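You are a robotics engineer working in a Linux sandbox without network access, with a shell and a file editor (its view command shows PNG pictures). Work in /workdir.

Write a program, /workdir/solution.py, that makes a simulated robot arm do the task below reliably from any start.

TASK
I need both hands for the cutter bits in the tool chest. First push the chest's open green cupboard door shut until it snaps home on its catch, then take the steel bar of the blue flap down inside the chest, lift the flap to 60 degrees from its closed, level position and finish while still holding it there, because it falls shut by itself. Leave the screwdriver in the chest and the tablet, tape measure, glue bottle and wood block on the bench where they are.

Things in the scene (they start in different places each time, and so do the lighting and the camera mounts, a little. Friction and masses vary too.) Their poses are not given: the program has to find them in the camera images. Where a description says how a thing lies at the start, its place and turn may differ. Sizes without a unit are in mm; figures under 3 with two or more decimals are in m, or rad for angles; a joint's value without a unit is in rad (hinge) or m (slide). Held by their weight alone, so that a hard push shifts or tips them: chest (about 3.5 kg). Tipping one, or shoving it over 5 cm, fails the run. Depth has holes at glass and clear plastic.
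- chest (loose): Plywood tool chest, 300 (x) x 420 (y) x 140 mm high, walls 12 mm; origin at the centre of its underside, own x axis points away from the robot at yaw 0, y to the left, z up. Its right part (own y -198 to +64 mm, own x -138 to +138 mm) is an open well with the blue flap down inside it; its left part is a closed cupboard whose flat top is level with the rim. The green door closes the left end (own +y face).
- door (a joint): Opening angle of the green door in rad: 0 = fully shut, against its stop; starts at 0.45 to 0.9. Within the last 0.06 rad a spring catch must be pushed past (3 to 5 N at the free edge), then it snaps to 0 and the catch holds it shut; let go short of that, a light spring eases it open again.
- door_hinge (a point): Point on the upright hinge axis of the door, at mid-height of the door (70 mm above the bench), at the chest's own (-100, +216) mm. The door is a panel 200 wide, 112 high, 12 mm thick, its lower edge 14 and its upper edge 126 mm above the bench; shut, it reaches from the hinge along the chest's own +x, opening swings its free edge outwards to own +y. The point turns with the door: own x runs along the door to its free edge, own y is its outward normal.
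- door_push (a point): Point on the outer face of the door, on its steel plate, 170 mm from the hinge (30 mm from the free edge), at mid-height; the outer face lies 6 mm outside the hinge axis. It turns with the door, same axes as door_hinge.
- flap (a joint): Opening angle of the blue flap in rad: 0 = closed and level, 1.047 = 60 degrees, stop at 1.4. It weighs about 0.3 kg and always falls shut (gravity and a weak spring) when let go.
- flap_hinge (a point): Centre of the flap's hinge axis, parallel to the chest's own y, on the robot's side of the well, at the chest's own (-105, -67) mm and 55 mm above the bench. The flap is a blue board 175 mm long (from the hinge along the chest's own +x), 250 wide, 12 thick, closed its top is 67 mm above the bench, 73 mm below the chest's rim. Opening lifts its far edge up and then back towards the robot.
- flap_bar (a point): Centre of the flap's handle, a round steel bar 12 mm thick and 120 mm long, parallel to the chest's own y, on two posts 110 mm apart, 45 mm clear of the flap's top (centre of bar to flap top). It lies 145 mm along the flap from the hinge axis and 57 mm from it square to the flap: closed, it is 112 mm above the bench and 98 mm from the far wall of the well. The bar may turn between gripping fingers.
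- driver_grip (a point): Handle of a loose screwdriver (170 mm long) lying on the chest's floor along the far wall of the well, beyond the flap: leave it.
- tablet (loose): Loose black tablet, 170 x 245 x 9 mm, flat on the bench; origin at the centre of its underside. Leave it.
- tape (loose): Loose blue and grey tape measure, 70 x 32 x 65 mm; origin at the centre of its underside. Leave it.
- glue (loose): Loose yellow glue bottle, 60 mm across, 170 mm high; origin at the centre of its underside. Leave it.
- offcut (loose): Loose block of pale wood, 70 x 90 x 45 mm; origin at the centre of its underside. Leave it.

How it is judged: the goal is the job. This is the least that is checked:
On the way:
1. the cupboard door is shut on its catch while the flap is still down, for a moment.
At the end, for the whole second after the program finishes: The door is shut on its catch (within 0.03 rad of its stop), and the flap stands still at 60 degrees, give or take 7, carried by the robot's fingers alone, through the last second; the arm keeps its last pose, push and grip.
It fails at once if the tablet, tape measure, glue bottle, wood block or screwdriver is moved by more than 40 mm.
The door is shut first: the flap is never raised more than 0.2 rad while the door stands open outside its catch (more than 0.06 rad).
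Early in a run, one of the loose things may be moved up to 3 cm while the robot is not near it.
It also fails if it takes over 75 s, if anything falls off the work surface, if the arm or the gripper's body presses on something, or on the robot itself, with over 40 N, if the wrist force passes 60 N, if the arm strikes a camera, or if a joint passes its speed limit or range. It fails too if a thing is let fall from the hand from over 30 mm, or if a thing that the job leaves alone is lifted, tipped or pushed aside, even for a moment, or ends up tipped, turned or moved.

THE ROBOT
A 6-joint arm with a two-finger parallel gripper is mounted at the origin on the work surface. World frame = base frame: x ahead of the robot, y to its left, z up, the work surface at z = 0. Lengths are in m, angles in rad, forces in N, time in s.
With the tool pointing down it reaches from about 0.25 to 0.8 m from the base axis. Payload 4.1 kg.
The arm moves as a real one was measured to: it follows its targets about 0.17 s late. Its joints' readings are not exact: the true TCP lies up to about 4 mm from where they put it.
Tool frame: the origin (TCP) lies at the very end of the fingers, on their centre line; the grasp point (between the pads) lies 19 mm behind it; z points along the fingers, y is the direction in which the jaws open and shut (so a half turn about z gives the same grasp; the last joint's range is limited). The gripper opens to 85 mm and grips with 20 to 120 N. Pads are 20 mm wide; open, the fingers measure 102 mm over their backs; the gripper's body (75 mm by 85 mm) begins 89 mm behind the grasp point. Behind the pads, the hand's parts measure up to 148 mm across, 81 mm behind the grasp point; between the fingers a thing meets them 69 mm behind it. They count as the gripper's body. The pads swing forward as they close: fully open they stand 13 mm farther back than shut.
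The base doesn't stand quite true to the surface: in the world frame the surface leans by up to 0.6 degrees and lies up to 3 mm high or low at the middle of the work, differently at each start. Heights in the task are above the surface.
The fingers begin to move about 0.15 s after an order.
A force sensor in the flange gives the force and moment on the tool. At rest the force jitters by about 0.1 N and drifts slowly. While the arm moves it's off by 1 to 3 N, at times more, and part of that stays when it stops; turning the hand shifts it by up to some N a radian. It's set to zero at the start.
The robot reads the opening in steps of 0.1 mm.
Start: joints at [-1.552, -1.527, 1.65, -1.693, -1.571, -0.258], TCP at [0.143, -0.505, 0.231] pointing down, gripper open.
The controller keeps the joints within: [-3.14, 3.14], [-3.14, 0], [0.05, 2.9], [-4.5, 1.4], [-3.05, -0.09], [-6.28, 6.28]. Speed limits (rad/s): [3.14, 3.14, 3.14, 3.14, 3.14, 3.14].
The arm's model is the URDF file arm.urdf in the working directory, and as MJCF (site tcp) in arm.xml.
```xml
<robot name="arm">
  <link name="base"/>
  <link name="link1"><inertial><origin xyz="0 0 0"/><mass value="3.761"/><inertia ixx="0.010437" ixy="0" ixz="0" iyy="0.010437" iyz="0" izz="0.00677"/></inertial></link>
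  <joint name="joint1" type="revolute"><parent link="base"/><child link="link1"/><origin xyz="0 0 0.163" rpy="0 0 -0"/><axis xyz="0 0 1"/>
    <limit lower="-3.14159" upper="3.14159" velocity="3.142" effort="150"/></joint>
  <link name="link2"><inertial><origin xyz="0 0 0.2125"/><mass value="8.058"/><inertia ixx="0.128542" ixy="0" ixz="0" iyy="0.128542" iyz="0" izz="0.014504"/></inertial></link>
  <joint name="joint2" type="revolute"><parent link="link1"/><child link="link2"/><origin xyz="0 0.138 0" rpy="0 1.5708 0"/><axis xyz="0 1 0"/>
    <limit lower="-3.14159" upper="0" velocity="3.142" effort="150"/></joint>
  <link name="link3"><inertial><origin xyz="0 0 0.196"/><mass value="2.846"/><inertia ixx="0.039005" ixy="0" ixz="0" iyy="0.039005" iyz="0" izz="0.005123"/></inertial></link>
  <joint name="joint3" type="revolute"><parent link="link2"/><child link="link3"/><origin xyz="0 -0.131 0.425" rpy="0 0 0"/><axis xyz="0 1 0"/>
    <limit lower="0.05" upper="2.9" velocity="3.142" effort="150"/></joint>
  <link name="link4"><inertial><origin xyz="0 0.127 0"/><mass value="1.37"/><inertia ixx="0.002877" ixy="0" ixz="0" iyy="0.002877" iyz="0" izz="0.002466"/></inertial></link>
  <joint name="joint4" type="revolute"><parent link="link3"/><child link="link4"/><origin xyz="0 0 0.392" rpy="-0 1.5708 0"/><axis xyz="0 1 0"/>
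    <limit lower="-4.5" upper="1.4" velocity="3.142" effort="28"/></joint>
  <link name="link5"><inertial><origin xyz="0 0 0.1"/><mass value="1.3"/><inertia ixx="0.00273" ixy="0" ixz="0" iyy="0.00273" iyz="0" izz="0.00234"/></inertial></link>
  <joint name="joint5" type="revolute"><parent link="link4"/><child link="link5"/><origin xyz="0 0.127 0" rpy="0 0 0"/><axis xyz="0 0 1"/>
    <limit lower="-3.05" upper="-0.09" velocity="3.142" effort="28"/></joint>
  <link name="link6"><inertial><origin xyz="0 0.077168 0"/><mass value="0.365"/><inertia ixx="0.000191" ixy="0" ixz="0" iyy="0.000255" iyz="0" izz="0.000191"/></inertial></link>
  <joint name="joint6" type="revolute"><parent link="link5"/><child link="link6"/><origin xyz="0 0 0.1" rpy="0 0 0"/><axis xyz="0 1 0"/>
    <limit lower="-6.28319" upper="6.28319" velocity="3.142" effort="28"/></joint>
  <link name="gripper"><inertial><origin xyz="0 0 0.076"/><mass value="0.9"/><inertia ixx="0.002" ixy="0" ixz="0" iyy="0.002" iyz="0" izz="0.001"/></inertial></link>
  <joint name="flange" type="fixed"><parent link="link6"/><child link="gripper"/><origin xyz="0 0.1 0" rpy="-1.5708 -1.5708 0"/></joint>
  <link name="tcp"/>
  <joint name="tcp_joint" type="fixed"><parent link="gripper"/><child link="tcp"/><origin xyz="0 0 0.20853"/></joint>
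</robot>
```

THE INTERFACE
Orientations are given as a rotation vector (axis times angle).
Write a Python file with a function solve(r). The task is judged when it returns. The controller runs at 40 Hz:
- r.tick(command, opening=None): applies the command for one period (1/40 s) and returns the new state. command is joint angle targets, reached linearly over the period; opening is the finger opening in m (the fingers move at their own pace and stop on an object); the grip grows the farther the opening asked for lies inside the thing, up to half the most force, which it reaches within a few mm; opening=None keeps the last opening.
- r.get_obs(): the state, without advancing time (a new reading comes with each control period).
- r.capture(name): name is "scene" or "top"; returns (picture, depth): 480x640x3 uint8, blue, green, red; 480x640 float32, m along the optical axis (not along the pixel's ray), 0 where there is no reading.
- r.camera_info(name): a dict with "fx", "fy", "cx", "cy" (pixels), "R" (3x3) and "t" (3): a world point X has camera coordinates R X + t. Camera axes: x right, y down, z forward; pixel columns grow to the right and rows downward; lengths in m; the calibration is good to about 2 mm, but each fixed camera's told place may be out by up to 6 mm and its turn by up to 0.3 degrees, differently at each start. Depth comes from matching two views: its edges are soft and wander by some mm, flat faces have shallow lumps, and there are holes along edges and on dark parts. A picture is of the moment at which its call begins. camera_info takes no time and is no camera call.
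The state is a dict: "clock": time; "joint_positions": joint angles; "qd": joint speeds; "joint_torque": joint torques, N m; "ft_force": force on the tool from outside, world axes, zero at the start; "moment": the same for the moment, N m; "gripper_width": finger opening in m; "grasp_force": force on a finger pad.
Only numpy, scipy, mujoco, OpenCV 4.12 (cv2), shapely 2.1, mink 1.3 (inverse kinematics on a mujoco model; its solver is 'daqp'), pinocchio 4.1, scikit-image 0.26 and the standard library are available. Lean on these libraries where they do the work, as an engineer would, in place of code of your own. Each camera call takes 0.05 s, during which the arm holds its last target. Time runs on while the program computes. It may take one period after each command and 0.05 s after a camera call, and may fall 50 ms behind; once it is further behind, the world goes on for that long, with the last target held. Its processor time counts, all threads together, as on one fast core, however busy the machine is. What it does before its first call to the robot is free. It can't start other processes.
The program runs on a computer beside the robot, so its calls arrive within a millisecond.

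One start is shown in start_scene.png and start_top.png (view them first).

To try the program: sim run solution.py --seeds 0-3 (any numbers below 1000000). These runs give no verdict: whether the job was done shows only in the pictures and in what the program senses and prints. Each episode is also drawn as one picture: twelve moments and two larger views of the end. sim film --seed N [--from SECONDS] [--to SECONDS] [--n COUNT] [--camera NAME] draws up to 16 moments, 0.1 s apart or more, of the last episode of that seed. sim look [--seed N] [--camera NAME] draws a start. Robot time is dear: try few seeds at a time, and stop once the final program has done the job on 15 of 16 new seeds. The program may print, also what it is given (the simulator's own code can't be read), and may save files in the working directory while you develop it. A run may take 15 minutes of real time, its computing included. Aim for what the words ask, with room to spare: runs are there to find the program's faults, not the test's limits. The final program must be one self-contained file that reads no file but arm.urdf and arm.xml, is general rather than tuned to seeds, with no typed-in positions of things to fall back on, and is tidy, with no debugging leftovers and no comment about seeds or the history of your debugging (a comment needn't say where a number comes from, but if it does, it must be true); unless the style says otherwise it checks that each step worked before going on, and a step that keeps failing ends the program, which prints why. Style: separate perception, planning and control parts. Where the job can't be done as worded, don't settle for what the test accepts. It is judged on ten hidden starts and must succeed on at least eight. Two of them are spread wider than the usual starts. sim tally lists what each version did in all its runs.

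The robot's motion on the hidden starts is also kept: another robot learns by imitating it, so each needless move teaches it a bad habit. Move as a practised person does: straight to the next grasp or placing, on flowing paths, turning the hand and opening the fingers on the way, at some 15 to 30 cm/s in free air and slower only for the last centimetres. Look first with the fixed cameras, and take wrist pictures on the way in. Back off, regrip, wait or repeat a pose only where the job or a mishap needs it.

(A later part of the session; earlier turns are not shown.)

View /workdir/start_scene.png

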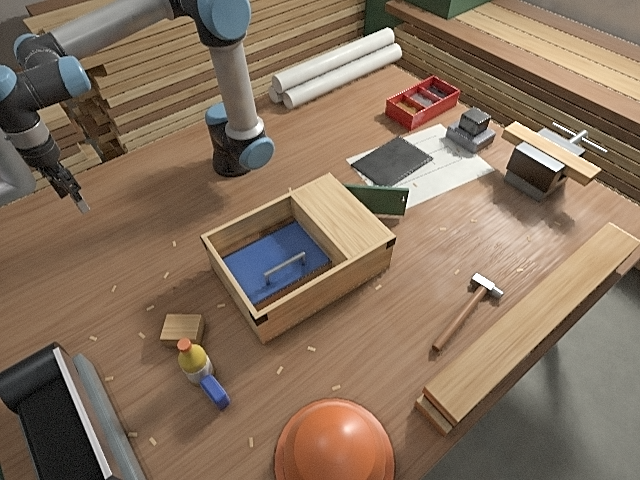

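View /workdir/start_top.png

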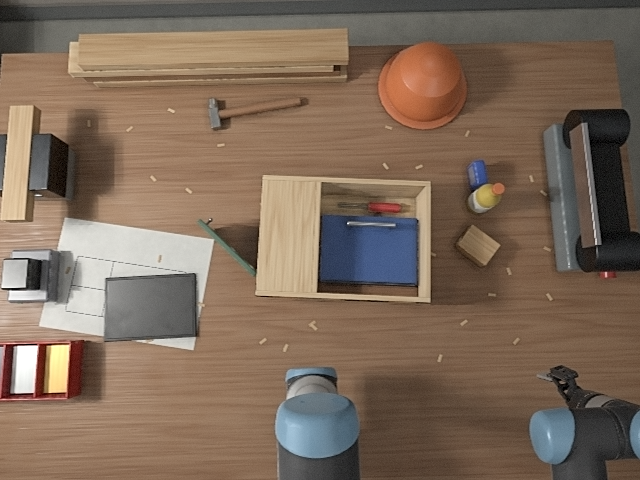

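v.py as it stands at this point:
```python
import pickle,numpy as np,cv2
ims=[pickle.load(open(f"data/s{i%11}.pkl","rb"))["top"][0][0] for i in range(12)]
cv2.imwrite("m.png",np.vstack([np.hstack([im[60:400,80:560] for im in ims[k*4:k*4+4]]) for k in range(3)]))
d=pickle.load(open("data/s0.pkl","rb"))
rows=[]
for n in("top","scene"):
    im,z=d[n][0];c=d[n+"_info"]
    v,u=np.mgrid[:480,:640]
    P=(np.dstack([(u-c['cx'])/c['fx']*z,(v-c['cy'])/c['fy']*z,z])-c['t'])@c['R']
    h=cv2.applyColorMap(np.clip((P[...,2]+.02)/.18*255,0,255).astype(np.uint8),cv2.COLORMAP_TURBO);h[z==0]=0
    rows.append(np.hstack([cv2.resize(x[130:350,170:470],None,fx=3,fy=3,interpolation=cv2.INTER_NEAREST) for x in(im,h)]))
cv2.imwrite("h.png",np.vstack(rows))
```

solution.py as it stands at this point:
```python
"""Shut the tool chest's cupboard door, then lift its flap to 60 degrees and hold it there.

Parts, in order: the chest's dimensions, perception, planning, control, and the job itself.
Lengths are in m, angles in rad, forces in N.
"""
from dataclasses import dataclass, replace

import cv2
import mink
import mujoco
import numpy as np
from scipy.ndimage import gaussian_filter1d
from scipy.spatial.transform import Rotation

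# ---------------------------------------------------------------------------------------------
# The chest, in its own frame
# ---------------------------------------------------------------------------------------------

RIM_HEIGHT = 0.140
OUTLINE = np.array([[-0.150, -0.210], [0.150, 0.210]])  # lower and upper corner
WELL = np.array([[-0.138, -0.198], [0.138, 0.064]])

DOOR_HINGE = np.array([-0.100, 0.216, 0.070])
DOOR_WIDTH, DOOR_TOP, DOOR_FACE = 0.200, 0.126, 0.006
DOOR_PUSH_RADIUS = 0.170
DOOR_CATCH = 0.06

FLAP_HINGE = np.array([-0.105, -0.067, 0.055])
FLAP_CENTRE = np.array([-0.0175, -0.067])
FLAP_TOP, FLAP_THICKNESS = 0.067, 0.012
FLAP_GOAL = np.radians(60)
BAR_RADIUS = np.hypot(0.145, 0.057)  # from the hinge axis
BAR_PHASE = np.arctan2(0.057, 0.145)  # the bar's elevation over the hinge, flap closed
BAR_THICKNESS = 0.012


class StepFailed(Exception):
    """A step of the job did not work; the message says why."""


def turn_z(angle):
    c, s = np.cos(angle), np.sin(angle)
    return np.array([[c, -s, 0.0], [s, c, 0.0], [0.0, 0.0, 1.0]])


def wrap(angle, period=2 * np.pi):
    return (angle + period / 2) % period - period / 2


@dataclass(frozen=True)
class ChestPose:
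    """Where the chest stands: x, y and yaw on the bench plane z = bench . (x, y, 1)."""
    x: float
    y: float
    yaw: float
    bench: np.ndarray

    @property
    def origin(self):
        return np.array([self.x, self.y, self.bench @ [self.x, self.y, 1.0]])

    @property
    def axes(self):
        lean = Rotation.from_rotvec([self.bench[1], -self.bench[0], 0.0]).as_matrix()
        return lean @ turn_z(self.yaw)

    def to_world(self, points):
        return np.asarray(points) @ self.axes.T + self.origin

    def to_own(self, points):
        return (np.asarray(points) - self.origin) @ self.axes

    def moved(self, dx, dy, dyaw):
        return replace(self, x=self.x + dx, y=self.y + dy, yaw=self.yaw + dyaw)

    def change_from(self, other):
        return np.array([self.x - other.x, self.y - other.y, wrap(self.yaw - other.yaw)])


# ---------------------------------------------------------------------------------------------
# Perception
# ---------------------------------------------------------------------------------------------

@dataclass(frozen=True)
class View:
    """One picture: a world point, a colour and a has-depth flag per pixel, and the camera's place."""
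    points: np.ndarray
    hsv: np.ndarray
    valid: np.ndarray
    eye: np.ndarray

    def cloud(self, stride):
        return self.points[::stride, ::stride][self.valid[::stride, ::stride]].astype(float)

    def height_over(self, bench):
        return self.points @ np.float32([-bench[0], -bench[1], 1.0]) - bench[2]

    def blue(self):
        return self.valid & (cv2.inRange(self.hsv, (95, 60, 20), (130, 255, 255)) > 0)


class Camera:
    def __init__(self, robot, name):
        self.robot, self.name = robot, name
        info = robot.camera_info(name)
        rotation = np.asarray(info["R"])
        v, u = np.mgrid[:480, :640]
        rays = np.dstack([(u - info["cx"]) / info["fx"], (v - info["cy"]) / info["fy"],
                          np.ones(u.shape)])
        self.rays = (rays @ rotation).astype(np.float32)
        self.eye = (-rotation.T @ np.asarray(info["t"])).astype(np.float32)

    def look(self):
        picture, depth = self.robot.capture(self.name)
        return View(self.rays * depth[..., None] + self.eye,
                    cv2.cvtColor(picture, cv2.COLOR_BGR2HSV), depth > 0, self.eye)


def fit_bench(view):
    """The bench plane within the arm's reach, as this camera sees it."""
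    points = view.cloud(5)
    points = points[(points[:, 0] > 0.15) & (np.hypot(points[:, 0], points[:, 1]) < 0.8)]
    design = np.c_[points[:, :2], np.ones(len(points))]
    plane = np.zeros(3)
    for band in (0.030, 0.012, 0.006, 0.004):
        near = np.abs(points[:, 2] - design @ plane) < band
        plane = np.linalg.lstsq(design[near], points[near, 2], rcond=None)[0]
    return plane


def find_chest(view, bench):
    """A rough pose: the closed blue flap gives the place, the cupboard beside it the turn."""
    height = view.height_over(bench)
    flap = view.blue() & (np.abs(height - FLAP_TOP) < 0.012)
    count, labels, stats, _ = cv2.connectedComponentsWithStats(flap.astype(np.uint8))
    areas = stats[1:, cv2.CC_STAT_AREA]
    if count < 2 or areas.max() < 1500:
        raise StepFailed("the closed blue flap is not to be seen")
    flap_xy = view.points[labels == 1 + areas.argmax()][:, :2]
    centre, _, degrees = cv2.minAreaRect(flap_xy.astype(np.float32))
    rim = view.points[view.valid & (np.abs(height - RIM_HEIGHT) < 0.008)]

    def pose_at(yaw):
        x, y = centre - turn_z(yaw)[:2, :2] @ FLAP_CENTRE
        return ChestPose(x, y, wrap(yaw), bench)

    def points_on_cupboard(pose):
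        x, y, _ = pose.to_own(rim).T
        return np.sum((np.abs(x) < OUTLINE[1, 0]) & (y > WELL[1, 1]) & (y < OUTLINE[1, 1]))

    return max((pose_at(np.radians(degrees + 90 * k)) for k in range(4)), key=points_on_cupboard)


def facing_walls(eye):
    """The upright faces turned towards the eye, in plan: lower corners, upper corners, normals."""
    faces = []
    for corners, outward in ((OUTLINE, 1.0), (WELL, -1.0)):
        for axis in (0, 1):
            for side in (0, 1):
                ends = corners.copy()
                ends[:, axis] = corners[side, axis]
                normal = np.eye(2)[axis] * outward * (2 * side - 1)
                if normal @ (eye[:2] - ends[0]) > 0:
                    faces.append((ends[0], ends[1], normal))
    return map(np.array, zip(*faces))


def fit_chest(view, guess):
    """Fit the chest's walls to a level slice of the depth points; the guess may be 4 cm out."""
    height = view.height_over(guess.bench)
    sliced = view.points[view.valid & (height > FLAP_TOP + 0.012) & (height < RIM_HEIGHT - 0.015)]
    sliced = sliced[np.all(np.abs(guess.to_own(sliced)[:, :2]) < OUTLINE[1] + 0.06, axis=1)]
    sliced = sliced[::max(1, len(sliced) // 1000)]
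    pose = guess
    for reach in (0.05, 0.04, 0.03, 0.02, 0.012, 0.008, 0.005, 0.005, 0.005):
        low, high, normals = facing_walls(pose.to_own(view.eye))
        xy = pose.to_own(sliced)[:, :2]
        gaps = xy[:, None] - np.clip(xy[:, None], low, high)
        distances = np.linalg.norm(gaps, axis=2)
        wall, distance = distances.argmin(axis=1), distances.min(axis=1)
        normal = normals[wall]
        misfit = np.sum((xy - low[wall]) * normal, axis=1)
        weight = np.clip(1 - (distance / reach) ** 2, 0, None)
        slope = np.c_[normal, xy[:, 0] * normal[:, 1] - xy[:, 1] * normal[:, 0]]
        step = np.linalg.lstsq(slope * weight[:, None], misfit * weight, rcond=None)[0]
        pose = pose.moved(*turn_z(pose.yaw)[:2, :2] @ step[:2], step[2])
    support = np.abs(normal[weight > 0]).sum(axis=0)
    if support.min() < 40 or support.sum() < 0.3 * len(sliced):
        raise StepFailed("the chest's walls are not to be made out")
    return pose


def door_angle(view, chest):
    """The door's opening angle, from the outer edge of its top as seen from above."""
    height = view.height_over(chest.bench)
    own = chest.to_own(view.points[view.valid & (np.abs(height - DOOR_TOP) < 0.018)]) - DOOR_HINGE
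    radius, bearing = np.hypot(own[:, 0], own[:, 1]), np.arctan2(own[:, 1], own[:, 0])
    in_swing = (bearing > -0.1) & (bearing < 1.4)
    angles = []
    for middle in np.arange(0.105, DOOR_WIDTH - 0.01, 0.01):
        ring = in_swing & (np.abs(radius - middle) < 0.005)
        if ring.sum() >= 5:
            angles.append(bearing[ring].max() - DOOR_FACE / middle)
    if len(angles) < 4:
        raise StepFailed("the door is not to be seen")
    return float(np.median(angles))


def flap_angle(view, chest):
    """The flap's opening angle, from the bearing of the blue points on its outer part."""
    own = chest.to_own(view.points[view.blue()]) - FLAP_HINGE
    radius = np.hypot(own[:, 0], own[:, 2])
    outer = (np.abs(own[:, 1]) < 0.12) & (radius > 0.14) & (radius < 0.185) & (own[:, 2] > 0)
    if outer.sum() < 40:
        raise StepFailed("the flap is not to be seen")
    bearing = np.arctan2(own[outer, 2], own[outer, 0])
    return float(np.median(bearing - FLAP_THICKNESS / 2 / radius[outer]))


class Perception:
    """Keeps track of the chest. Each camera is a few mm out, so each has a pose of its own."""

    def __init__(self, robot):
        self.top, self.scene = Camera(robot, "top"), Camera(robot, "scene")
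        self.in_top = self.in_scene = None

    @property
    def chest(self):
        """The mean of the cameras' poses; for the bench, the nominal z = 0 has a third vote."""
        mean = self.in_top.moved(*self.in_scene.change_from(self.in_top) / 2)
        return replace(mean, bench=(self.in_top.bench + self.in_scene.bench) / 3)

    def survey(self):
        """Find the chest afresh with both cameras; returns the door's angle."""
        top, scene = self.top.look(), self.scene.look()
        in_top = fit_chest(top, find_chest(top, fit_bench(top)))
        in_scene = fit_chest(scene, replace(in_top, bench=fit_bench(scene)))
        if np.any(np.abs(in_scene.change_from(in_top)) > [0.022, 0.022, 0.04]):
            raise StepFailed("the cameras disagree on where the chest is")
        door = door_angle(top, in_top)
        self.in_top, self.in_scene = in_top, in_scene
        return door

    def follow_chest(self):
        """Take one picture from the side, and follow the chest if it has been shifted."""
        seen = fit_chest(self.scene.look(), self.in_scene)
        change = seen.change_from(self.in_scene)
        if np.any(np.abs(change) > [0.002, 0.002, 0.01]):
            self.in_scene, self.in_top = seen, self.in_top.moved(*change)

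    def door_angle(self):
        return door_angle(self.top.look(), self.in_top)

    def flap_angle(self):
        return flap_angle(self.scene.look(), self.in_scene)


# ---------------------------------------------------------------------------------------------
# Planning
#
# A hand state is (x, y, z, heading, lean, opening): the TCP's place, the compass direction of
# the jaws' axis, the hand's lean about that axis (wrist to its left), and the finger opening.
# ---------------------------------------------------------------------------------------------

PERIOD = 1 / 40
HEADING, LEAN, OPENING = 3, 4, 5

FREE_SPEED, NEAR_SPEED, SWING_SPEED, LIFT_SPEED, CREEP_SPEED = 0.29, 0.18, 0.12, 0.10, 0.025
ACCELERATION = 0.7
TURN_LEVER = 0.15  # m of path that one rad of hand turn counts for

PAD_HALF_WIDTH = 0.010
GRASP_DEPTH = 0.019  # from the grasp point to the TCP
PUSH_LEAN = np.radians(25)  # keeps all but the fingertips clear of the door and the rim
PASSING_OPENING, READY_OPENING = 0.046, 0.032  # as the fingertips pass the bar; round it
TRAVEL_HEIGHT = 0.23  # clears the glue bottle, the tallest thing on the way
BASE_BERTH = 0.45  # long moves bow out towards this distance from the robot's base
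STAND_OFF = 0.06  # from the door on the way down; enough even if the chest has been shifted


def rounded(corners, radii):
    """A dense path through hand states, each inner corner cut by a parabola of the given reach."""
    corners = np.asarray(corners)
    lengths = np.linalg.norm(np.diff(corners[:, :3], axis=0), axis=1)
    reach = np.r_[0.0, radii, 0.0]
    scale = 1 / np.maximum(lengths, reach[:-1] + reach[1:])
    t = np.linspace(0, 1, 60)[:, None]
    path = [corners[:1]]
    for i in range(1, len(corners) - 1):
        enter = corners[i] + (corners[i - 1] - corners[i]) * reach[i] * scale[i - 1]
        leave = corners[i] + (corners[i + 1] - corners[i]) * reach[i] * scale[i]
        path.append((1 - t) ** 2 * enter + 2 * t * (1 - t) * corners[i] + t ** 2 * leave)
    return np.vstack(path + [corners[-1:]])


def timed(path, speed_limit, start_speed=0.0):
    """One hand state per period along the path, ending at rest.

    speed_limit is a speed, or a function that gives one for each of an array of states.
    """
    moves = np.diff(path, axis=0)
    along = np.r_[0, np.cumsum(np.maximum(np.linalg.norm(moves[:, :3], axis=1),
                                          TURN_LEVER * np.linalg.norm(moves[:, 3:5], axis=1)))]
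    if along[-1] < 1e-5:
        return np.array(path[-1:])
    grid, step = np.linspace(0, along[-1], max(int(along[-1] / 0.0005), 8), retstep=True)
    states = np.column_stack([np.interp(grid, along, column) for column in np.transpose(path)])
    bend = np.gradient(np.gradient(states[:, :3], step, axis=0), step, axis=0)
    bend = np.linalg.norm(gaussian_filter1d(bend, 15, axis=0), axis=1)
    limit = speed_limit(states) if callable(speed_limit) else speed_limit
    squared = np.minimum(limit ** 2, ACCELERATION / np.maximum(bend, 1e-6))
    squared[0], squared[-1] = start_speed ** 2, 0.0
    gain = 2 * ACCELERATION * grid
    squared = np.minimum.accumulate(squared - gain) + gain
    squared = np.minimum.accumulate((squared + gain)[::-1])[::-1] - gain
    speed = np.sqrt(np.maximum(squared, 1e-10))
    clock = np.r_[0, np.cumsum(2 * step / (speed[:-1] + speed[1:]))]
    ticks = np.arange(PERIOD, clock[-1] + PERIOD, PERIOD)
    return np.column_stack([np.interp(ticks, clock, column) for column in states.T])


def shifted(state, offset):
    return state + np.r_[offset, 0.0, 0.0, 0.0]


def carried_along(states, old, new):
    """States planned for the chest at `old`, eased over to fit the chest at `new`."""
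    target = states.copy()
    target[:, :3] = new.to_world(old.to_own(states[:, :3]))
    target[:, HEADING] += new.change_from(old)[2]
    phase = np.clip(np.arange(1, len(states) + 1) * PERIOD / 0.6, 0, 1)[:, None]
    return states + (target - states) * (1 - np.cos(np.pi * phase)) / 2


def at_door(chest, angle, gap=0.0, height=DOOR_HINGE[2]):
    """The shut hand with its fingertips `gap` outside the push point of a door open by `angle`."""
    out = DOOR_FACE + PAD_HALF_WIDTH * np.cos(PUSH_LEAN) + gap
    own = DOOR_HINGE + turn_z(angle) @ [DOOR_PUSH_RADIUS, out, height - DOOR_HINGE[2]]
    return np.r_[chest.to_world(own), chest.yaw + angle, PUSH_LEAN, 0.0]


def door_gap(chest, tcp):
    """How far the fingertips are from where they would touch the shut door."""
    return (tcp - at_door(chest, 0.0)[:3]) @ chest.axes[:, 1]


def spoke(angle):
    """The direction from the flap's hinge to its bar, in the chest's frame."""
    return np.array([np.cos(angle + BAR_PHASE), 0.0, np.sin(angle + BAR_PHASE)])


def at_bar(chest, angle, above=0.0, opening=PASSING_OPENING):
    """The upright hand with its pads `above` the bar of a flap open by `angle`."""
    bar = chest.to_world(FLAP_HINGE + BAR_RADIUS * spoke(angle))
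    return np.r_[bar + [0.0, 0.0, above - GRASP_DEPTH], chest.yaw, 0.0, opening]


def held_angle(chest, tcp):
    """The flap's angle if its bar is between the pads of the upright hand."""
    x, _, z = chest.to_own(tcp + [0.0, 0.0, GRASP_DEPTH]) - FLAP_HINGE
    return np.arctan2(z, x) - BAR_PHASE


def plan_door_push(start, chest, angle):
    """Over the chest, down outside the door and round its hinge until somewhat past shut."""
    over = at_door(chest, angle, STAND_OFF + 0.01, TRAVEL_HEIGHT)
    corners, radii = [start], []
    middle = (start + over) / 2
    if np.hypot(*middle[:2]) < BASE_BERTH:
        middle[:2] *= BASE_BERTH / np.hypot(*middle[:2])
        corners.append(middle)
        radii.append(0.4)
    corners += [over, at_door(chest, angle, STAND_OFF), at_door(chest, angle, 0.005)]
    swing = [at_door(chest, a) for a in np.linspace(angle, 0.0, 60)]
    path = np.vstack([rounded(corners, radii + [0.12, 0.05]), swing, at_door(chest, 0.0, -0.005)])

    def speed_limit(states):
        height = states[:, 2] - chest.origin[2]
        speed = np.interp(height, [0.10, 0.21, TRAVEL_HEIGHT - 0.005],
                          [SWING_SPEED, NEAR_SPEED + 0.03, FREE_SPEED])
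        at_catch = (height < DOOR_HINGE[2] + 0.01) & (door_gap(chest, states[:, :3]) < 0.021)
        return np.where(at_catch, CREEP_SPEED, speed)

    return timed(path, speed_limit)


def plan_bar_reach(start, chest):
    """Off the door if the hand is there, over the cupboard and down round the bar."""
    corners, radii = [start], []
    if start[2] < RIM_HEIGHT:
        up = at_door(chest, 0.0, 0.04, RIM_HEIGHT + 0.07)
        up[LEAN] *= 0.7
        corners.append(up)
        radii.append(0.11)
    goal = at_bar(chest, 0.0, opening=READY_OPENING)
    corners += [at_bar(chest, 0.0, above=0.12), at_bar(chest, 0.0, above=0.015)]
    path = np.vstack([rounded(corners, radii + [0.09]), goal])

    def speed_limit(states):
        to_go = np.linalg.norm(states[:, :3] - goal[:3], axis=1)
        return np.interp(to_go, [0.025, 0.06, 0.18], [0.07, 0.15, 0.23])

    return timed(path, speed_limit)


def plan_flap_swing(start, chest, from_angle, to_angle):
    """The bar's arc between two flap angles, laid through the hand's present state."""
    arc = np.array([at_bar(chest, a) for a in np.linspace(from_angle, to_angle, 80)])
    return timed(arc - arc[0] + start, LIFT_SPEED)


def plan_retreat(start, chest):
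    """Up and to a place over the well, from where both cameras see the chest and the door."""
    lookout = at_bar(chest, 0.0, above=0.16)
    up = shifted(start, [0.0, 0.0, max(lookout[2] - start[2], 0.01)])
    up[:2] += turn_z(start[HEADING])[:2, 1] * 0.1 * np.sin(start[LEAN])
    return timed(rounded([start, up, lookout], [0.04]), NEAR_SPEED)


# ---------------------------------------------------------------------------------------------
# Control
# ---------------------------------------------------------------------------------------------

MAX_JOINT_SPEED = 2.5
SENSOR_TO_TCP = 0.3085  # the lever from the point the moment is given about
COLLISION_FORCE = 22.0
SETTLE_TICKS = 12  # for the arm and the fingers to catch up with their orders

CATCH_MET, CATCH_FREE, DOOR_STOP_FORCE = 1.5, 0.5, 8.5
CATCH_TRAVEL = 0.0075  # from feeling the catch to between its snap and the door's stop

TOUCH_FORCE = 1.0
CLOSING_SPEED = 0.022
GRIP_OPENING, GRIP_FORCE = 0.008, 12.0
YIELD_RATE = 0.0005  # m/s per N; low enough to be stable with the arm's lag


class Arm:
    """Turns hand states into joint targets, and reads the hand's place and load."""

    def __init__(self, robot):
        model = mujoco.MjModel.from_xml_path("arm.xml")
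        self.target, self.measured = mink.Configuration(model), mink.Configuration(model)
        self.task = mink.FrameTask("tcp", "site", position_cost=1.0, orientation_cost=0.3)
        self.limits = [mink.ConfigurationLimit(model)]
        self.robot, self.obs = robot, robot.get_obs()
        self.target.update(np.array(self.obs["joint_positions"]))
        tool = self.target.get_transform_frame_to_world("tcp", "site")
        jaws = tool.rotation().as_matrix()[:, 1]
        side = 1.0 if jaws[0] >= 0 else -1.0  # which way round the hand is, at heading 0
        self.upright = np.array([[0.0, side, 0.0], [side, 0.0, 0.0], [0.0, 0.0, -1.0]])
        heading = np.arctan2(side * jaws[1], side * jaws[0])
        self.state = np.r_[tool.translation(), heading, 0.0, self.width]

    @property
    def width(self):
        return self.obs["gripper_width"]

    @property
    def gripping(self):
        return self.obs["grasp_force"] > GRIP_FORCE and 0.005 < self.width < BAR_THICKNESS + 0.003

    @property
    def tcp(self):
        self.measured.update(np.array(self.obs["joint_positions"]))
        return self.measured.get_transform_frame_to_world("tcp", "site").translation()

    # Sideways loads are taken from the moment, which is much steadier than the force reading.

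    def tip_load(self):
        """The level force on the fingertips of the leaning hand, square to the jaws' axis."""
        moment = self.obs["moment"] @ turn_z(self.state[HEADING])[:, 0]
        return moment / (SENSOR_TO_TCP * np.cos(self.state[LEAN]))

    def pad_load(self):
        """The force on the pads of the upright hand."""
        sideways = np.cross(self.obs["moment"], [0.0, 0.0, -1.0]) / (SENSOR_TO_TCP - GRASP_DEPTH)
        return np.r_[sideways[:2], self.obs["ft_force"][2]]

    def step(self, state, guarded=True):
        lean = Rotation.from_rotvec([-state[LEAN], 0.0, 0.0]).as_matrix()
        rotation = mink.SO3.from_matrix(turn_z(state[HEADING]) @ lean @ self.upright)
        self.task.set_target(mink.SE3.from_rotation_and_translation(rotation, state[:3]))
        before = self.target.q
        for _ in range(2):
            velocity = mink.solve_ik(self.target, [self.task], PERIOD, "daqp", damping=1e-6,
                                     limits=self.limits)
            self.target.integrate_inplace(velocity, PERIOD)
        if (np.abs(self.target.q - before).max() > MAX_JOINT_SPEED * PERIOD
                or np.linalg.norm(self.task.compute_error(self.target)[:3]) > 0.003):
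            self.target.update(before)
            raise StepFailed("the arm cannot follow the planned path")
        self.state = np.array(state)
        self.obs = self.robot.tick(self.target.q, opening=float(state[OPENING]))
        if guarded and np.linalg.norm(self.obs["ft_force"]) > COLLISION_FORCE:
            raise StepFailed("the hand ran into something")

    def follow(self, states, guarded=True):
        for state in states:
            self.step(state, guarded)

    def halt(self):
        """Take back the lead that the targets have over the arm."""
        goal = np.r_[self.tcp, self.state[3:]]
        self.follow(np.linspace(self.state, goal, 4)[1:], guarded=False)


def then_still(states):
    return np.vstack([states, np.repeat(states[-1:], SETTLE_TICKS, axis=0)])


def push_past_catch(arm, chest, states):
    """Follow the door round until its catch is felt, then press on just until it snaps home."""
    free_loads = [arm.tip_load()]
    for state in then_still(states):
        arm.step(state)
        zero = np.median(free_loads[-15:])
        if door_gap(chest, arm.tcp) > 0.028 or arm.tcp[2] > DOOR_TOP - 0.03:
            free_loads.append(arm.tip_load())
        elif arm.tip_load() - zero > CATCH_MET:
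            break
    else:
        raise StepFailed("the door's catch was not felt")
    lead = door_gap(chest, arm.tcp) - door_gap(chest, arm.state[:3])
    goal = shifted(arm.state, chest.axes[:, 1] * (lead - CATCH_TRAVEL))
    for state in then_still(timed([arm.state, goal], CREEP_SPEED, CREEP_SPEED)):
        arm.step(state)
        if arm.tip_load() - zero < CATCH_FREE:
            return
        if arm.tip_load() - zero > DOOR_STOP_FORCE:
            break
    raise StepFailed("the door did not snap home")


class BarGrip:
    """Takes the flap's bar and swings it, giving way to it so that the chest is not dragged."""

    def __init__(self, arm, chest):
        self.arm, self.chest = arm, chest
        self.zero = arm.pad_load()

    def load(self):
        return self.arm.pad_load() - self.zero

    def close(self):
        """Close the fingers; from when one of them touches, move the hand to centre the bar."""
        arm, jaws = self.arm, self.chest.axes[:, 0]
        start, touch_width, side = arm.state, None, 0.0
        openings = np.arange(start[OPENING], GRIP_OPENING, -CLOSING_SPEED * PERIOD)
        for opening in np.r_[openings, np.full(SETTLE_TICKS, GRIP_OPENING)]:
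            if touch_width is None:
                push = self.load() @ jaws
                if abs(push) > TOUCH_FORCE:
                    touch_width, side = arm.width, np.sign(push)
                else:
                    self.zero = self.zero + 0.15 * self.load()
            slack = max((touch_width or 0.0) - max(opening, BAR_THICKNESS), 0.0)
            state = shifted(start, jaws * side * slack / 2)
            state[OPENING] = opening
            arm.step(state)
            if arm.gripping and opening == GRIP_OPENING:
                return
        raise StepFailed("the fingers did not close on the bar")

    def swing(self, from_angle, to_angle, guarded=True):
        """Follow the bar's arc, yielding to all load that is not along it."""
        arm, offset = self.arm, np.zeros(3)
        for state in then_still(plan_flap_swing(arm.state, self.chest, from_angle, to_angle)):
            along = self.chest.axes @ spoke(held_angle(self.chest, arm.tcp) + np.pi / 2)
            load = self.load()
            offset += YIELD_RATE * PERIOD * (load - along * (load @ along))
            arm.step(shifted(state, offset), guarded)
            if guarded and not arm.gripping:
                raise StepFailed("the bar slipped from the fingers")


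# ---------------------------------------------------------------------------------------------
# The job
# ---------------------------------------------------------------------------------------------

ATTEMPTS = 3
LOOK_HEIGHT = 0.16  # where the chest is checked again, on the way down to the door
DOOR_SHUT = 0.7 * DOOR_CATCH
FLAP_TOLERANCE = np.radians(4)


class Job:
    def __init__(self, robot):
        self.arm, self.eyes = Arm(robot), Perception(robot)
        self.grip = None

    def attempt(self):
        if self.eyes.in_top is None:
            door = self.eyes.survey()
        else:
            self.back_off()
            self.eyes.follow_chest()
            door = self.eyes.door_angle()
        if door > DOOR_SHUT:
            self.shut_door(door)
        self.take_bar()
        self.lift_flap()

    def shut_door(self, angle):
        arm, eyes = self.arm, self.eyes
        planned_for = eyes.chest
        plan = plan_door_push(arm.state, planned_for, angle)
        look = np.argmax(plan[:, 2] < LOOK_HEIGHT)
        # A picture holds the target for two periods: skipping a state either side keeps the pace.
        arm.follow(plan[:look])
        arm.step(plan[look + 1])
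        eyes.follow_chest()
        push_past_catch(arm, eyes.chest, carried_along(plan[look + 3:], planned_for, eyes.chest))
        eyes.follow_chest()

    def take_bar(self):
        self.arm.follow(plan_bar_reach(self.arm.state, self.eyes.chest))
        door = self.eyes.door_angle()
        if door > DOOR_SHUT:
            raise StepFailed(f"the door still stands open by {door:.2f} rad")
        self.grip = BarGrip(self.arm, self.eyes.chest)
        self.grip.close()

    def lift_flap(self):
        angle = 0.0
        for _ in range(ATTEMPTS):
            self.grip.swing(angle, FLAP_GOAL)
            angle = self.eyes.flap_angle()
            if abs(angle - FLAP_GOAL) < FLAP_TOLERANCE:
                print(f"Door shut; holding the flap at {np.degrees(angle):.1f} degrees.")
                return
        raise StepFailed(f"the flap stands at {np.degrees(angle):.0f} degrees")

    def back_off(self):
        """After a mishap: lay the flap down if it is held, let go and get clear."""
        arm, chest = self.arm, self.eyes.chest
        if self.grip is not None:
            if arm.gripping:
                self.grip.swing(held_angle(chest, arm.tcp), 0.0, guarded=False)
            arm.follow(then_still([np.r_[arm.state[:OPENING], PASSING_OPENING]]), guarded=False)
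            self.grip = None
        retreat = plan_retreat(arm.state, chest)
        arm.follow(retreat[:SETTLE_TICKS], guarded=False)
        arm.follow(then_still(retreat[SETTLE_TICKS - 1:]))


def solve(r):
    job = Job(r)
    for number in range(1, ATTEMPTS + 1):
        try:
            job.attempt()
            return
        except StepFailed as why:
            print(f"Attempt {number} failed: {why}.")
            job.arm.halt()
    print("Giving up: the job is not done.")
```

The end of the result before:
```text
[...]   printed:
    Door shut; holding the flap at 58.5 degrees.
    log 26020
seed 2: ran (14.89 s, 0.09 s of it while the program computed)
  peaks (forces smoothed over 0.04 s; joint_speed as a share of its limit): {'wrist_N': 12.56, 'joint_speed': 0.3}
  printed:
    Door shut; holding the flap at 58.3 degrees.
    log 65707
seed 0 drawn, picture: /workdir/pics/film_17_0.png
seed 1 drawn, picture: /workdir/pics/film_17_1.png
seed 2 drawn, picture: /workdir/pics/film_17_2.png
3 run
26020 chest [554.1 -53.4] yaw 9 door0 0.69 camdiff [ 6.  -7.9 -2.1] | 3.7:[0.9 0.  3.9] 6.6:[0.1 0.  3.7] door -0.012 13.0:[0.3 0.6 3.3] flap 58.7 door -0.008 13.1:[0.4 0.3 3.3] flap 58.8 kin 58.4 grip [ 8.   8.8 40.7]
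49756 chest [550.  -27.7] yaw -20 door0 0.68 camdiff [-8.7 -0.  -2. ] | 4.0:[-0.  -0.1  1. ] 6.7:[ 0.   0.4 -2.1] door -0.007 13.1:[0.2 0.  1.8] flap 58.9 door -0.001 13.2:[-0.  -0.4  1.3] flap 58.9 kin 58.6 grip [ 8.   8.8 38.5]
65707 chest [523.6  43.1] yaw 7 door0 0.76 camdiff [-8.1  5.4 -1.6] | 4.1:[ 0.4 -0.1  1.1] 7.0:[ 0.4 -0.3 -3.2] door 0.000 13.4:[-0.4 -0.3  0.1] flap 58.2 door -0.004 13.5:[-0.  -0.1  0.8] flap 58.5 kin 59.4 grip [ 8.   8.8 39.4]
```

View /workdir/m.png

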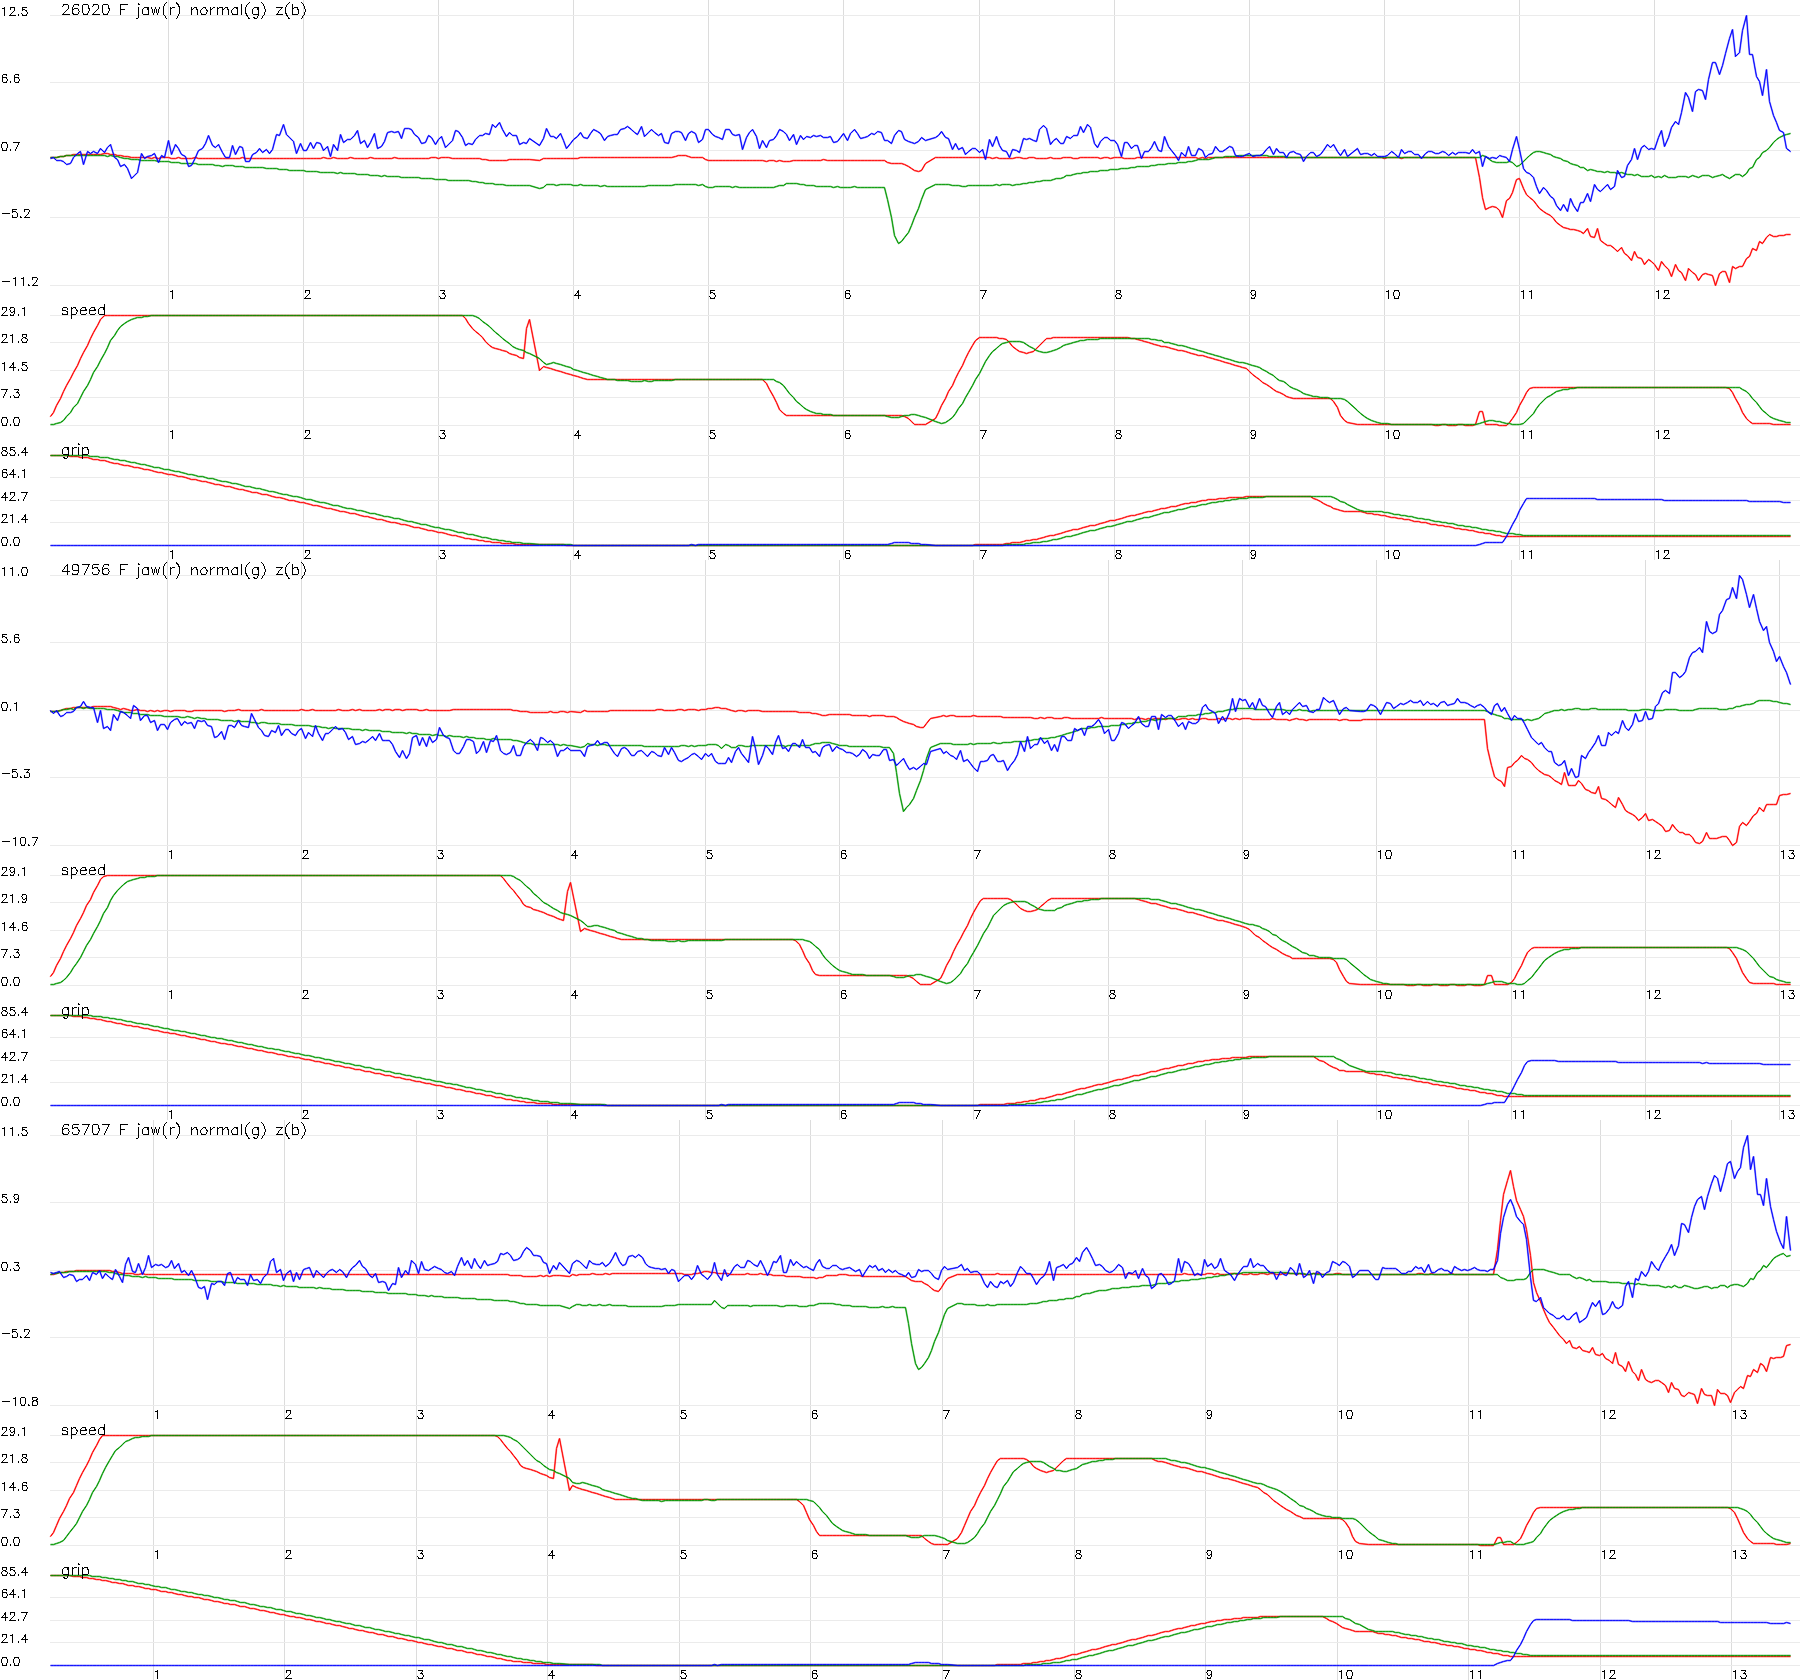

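```bash
cd /workdir; python3 - <<'E'
s=open("solution.py").read()
s=s.replace('''    arc = np.array([at_bar(chest, a) for a in np.linspace(from_angle, to_angle, 80)])
''','''    # The turning bar rolls down the pad that carries it, so the hand must rise that much more.
    arc = np.array([at_bar(chest, a, above=a * BAR_THICKNESS / 2)
                    for a in np.linspace(from_angle, to_angle, 80)])
''')
s=s.replace("GRIP_OPENING, GRIP_FORCE = 0.008, 12.0","GRIP_OPENING, GRIP_FORCE = 0.009, 10.0").replace("0.046, 0.032","0.046, 0.028").replace("SETTLE_TICKS = 12","SETTLE_TICKS = 16")
open("solution.py","w").write(s)
E
cat > t4.py <<'E'
import pickle,itertools
from solution import *
obs=pickle.load(open("data/s0.pkl","rb"))["obs"]
class R:
    def get_obs(s):return obs
    def tick(s,c,opening=None):s.q.append(c);return obs
np.set_printoptions(precision=2,suppress=True,linewidth=200)
Q=[]
for x,y,yaw,d in itertools.product((.45,.55,.62,.66),(-.2,0,.16),(-.7,-.45,0,.7),(.4,1.0)):
    r=R();r.q=[];A=Arm(r);c=ChestPose(x,y,yaw,np.zeros(3));st="door"
    try:
        p=plan_door_push(A.state,c,d);A.follow(p);st="bar";p2=plan_bar_reach(A.state,c);A.follow(p2);st="lift";A.follow(plan_flap_swing(A.state,c,0,FLAP_GOAL))
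        q=np.array(r.q);Q.append(np.r_[q.min(0),q.max(0),np.abs(np.diff(q,axis=0)).max()*40])
        if q[:,2].min()<.35 or q[:,2].max()>2.5:print(x,y,yaw,d,"q3",q[:,2].min(),q[:,2].max())
    except StepFailed as e:print(x,y,yaw,d,st,A.state,A.target.q)
Q=np.array(Q);print(Q[:,:6].min(0),Q[:,6:].max(0))
E
OMP_NUM_THREADS=1 python3 t4.py
```

```text
0.45 -0.2 0.7 0.4 q3 1.650456046013264 2.750272063780511
0.45 -0.2 0.7 1.0 door [ 0.18 -0.17  0.23  1.31  0.32  0.02] [-1.97 -2.6   2.22 -1.14 -1.26 -1.72]
0.45 0 0.7 1.0 door [ 0.23 -0.04  0.23  1.3   0.32  0.02] [-1.4  -2.77  2.26 -1.19 -1.29 -1.11]
0.45 0.16 -0.7 0.4 door [ 0.65  0.32  0.23 -0.24  0.39  0.01] [ 0.41 -0.74  0.51 -1.1  -1.88  2.26]
0.45 0.16 -0.7 1.0 door [0.63 0.47 0.22 0.3  0.42 0.  ] [ 0.62 -0.58  0.27 -1.13 -1.96  1.92]
0.45 0.16 -0.45 0.4 door [ 0.62  0.45  0.2  -0.04  0.42  0.  ] [ 0.58 -0.49  0.12 -0.94 -1.91  2.24]
0.55 -0.2 0.7 0.4 q3 1.3992475936020392 2.6050547229701047
0.55 -0.2 0.7 1.0 door [ 0.25 -0.06  0.23  1.49  0.37  0.01] [-1.57 -2.74  2.25 -1.11 -1.2  -1.48]
0.55 0 -0.7 0.4 door [ 0.73  0.18  0.23 -0.24  0.39  0.01] [ 0.2  -0.73  0.51 -1.18 -1.92  2.04]
0.55 0 -0.7 1.0 q3 0.22737441254284957 2.0091908877339546
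0.55 0 0.7 1.0 q3 1.5117598734739945 2.6144900874299877
0.55 0.16 -0.7 0.4 door [ 0.69  0.27  0.23 -0.2   0.36  0.01] [ 0.32 -0.73  0.5  -1.15 -1.88  2.12]
0.55 0.16 -0.7 1.0 door [0.67 0.39 0.23 0.3  0.38 0.01] [ 0.5  -0.72  0.51 -1.28 -1.94  1.79]
0.55 0.16 -0.45 0.4 door [ 0.66  0.35  0.23 -0.01  0.38  0.01] [ 0.45 -0.74  0.52 -1.18 -1.91  2.06]
0.55 0.16 -0.45 1.0 door [0.64 0.52 0.21 0.54 0.42 0.  ] [ 0.67 -0.54  0.24 -1.21 -1.99  1.71]
0.62 -0.2 -0.7 0.4 door [ 0.78 -0.01  0.23 -0.23  0.38  0.01] [-0.04 -0.71  0.5  -1.28 -1.95  1.78]
0.62 -0.2 -0.7 1.0 door [ 0.84 -0.04  0.07 -0.51  0.44  0.  ] [-0.07 -0.28  0.05 -1.16 -1.96  2.05]
0.62 -0.2 0.7 1.0 q3 1.1551967345279157 2.73449486851727
0.62 0 -0.7 0.4 door [ 0.75  0.14  0.23 -0.21  0.36  0.01] [ 0.14 -0.73  0.5  -1.22 -1.91  1.94]
0.62 0 -0.7 1.0 door [0.76 0.28 0.23 0.3  0.4  0.01] [ 0.34 -0.68  0.46 -1.33 -1.97  1.61]
0.62 0 -0.45 0.4 door [ 0.73  0.23  0.23 -0.02  0.39  0.01] [ 0.28 -0.73  0.53 -1.25 -1.94  1.89]
0.62 0 -0.45 1.0 bar [ 0.78  0.18  0.09 -0.45  0.42  0.  ] [ 0.18 -0.35  0.12 -1.08 -1.9   2.25]
0.62 0 0.7 1.0 q3 1.2789164513059508 2.536404365399643
0.62 0.16 -0.7 0.4 door [ 0.72  0.23  0.23 -0.18  0.35  0.02] [ 0.26 -0.72  0.49 -1.19 -1.88  2.03]
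0.62 0.16 -0.7 1.0 door [0.71 0.35 0.23 0.3  0.36 0.01] [ 0.43 -0.71  0.49 -1.3  -1.93  1.71]
0.62 0.16 -0.45 0.4 door [0.69 0.31 0.23 0.   0.36 0.01] [ 0.38 -0.73  0.51 -1.21 -1.91  1.97]
0.62 0.16 -0.45 1.0 door [0.67 0.45 0.23 0.52 0.39 0.01] [ 0.57 -0.71  0.51 -1.35 -1.96  1.62]
0.62 0.16 0 0.4 q3 0.25786208598866833 2.05217622497758
0.62 0.16 0 1.0 q3 0.3204894598760034 2.083070698670661
0.66 -0.2 -0.7 0.4 door [ 0.79 -0.03  0.23 -0.21  0.37  0.01] [-0.07 -0.71  0.49 -1.3  -1.93  1.72]
0.66 -0.2 -0.7 1.0 door [0.89 0.06 0.07 0.07 0.44 0.  ] [ 0.06 -0.33  0.2  -1.45 -2.01  1.56]
0.66 -0.2 -0.45 0.4 bar [ 0.83 -0.01  0.12 -0.45  0.39  0.  ] [-0.05 -0.37  0.12 -1.15 -1.93  2.  ]
0.66 -0.2 -0.45 1.0 bar [ 0.83 -0.01  0.12 -0.45  0.39  0.  ] [-0.05 -0.37  0.12 -1.15 -1.93  2.  ]
0.66 -0.2 0.7 1.0 q3 0.9883475617508473 2.6802941025457923
0.66 0 -0.7 0.4 door [ 0.76  0.11  0.23 -0.19  0.35  0.02] [ 0.11 -0.72  0.49 -1.24 -1.91  1.88]
0.66 0 -0.7 1.0 door [0.77 0.25 0.23 0.3  0.38 0.01] [ 0.29 -0.69  0.48 -1.36 -1.95  1.57]
0.66 0 -0.45 0.4 door [ 0.75  0.21  0.23 -0.01  0.38  0.01] [ 0.24 -0.72  0.5  -1.26 -1.94  1.84]
0.66 0 -0.45 1.0 door [0.83 0.29 0.07 0.21 0.44 0.  ] [ 0.33 -0.31  0.14 -1.35 -2.    1.71]
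0.66 0.16 -0.7 0.4 door [ 0.73  0.2   0.23 -0.16  0.33  0.02] [ 0.22 -0.75  0.54 -1.23 -1.88  1.97]
0.66 0.16 -0.7 1.0 door [0.73 0.33 0.23 0.3  0.36 0.02] [ 0.39 -0.69  0.46 -1.3  -1.92  1.68]
0.66 0.16 -0.45 0.4 door [0.71 0.29 0.23 0.01 0.35 0.02] [ 0.35 -0.72  0.49 -1.22 -1.9   1.93]
0.66 0.16 -0.45 1.0 door [0.69 0.43 0.23 0.52 0.38 0.01] [ 0.53 -0.69  0.48 -1.35 -1.95  1.59]
0.66 0.16 0 0.4 door [0.65 0.45 0.23 0.39 0.41 0.01] [ 0.59 -0.65  0.4  -1.24 -1.97  1.78]
0.66 0.16 0 1.0 bar [0.73 0.4  0.1  0.   0.41 0.  ] [ 0.47 -0.32  0.05 -1.12 -1.93  2.07]
[-1.55 -2.65  0.23 -2.8  -2.01 -0.86] [ 1.22 -0.47  2.75 -1.04 -1.27  2.5   2.1 ]
```

```bash
cd /workdir; python3 - <<'E'
s=open("solution.py").read()
def rep(a,b):
    global s
    assert s.count(a)==1,a
    s=s.replace(a,b)
rep('''# A hand state is (x, y, z, heading, lean, opening): the TCP's place, the compass direction of
# the jaws' axis, the hand's lean about that axis (wrist to its left), and the finger opening.
''','''# A hand state is (x, y, z, heading, lean, pitch, opening): the TCP's place, the compass direction
# of the jaws' axis, the wrist's tilt to the left of that axis and back along it, and the opening.
''')
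rep("HEADING, LEAN, OPENING = 3, 4, 5","HEADING, LEAN, PITCH, OPENING = 3, 4, 5, 6")
rep("moves[:, 3:5]","moves[:, 3:6]")
rep("np.r_[offset, 0.0, 0.0, 0.0]","np.r_[offset, np.zeros(4)]")
rep("PUSH_LEAN, 0.0]","PUSH_LEAN, 0.0, 0.0]")
rep("chest.yaw, 0.0, opening]","chest.yaw, 0.0, 0.0, opening]")
rep("heading, 0.0, self.width]","heading, 0.0, 0.0, self.width]")
rep("SENSOR_TO_TCP = 0.3085  # the lever from the point the moment is given about\n","")
s=s.replace("SENSOR_TO_TCP","WRIST_TO_TCP")
rep("PAD_HALF_WIDTH = 0.010\n",'''SHOULDER_HEIGHT, WRIST_OFFSET, WRIST_LINK, WRIST_TO_TCP = 0.163, 0.134, 0.100, 0.3085
MAX_STRETCH = 0.76  # shoulder to the end of the forearm, with the elbow still well bent
MIN_WRIST_RADIUS = 0.30
PAD_HALF_WIDTH = 0.010
''')
rep("def shifted(",'''def hand_axes(state):
    """The turn that takes the upright hand at heading 0 to this state."""
    return Rotation.from_euler("ZXY", [state[HEADING], -state[LEAN], -state[PITCH]]).as_matrix()


def strain(state):
    """How far the wrist lies outside the arm's comfortable range."""
    wrist = state[:3] + WRIST_TO_TCP * hand_axes(state)[:, 2]
    radius = np.hypot(wrist[0], wrist[1])
    ahead = np.sqrt(max(radius ** 2 - WRIST_OFFSET ** 2, 0.0)) - WRIST_LINK
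    stretch = np.hypot(ahead, wrist[2] - SHOULDER_HEIGHT)
    return max(stretch - MAX_STRETCH, MIN_WRIST_RADIUS - radius, 0.0)


def pitched(states, pitch):
    states = np.array(states)
    states[..., PITCH] = pitch
    return states


def shifted(''')
a=s.index("    over = at_door(chest, angle, STAND_OFF + 0.01");b=s.index("    def speed_limit(states):\n        height")
s=s[:a]+'''    descent = [at_door(chest, angle, STAND_OFF + 0.01, TRAVEL_HEIGHT),
               at_door(chest, angle, STAND_OFF), at_door(chest, angle, 0.005)]
    swing = [at_door(chest, a) for a in np.linspace(angle, 0.0, 60)] + [at_door(chest, 0.0, -0.005)]
    # Tilting along the door costs no clearance, and brings a far or near door within easy reach.
    extremes = descent + [swing[-1], off_door(chest)]
    pitch = min(np.radians([0, 10, -10, 20, -20, 30, -30]),
                key=lambda p: max(map(strain, pitched(extremes, p))))
    descent, swing = pitched(descent, pitch), pitched(swing, pitch)
    corners, radii = [start], []
    middle = (start + descent[0]) / 2
    if np.hypot(*middle[:2]) < BASE_BERTH:
        middle[:2] *= BASE_BERTH / np.hypot(*middle[:2])
        corners.append(middle)
        radii.append(0.4)
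    path = np.vstack([rounded([*corners, *descent], radii + [0.12, 0.05]), swing])

'''+s[b:]
rep('''        up = at_door(chest, 0.0, 0.04, RIM_HEIGHT + 0.07)
        up[LEAN] *= 0.7
        corners.append(up)
''','''        corners.append(pitched(off_door(chest), start[PITCH]))
''')
rep("def door_gap(",'''def off_door(chest):
    """The hand up and away from the shut door, beginning to right itself."""
    state = at_door(chest, 0.0, 0.04, RIM_HEIGHT + 0.07)
    state[LEAN] *= 0.7
    return state


def door_gap(''')
rep("(WRIST_TO_TCP * np.cos(self.state[LEAN]))","(WRIST_TO_TCP * hand_axes(self.state)[2, 2])")
rep('''        lean = Rotation.from_rotvec([-state[LEAN], 0.0, 0.0]).as_matrix()
        rotation = mink.SO3.from_matrix(turn_z(state[HEADING]) @ lean @ self.upright)
''','''        rotation = mink.SO3.from_matrix(hand_axes(state) @ self.upright)
''')
rep("from the moment, which is much steadier than the force reading.","from the moment about the wrist, which is much steadier than\n    # the force reading.")
rep('''square to the jaws' axis."""''','''square to its heading."""''')
open("solution.py","w").write(s)
E
OMP_NUM_THREADS=1 python3 t4.py
```

```text
0.45 -0.2 0.7 1.0 door [ 0.18 -0.2   0.23  1.26  0.3  -0.36  0.03] [-1.57 -2.74  2.39 -1.67 -1.42 -1.16]
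0.55 -0.2 0.7 1.0 q3 1.387291494711508 2.748910207099188
0.55 0 0.7 1.0 q3 1.503293872381697 2.508938007824096
0.55 0.16 -0.7 0.4 q3 0.27128400608825903 2.1020603774873243
0.62 -0.2 0.7 1.0 q3 1.141678231609855 2.6708369411421966
0.62 0.16 -0.7 0.4 door [ 0.8   0.34  0.23 -0.25  0.4   0.48  0.01] [ 0.44 -0.63  0.5  -1.6  -2.16  2.11]
0.62 0.16 -0.7 1.0 bar [ 0.83  0.3   0.1  -0.7   0.41  0.52  0.  ] [ 0.4  -0.26  0.05 -1.27 -2.22  2.59]
0.66 -0.2 0.7 1.0 q3 0.972994150915574 2.608813270361089
0.66 0 -0.7 0.4 q3 0.24256760490603213 1.9906500994848275
0.66 0.16 -0.7 0.4 door [ 0.82  0.31  0.23 -0.23  0.39  0.46  0.01] [ 0.4  -0.63  0.49 -1.63 -2.14  2.06]
0.66 0.16 -0.7 1.0 door [ 0.89  0.37  0.07 -0.2   0.44  0.52  0.  ] [ 0.44 -0.18  0.05 -1.68 -2.2   2.01]
0.66 0.16 -0.45 0.4 door [ 0.82  0.45  0.21 -0.04  0.42  0.51  0.  ] [ 0.54 -0.42  0.19 -1.6  -2.18  1.96]
0.66 0.16 -0.45 1.0 q3 0.20498124459116837 2.151077309587563
[-1.55 -2.61  0.2  -2.93 -2.24 -0.59] [ 1.22 -0.38  2.75 -1.37 -1.42  2.71  2.25]
```

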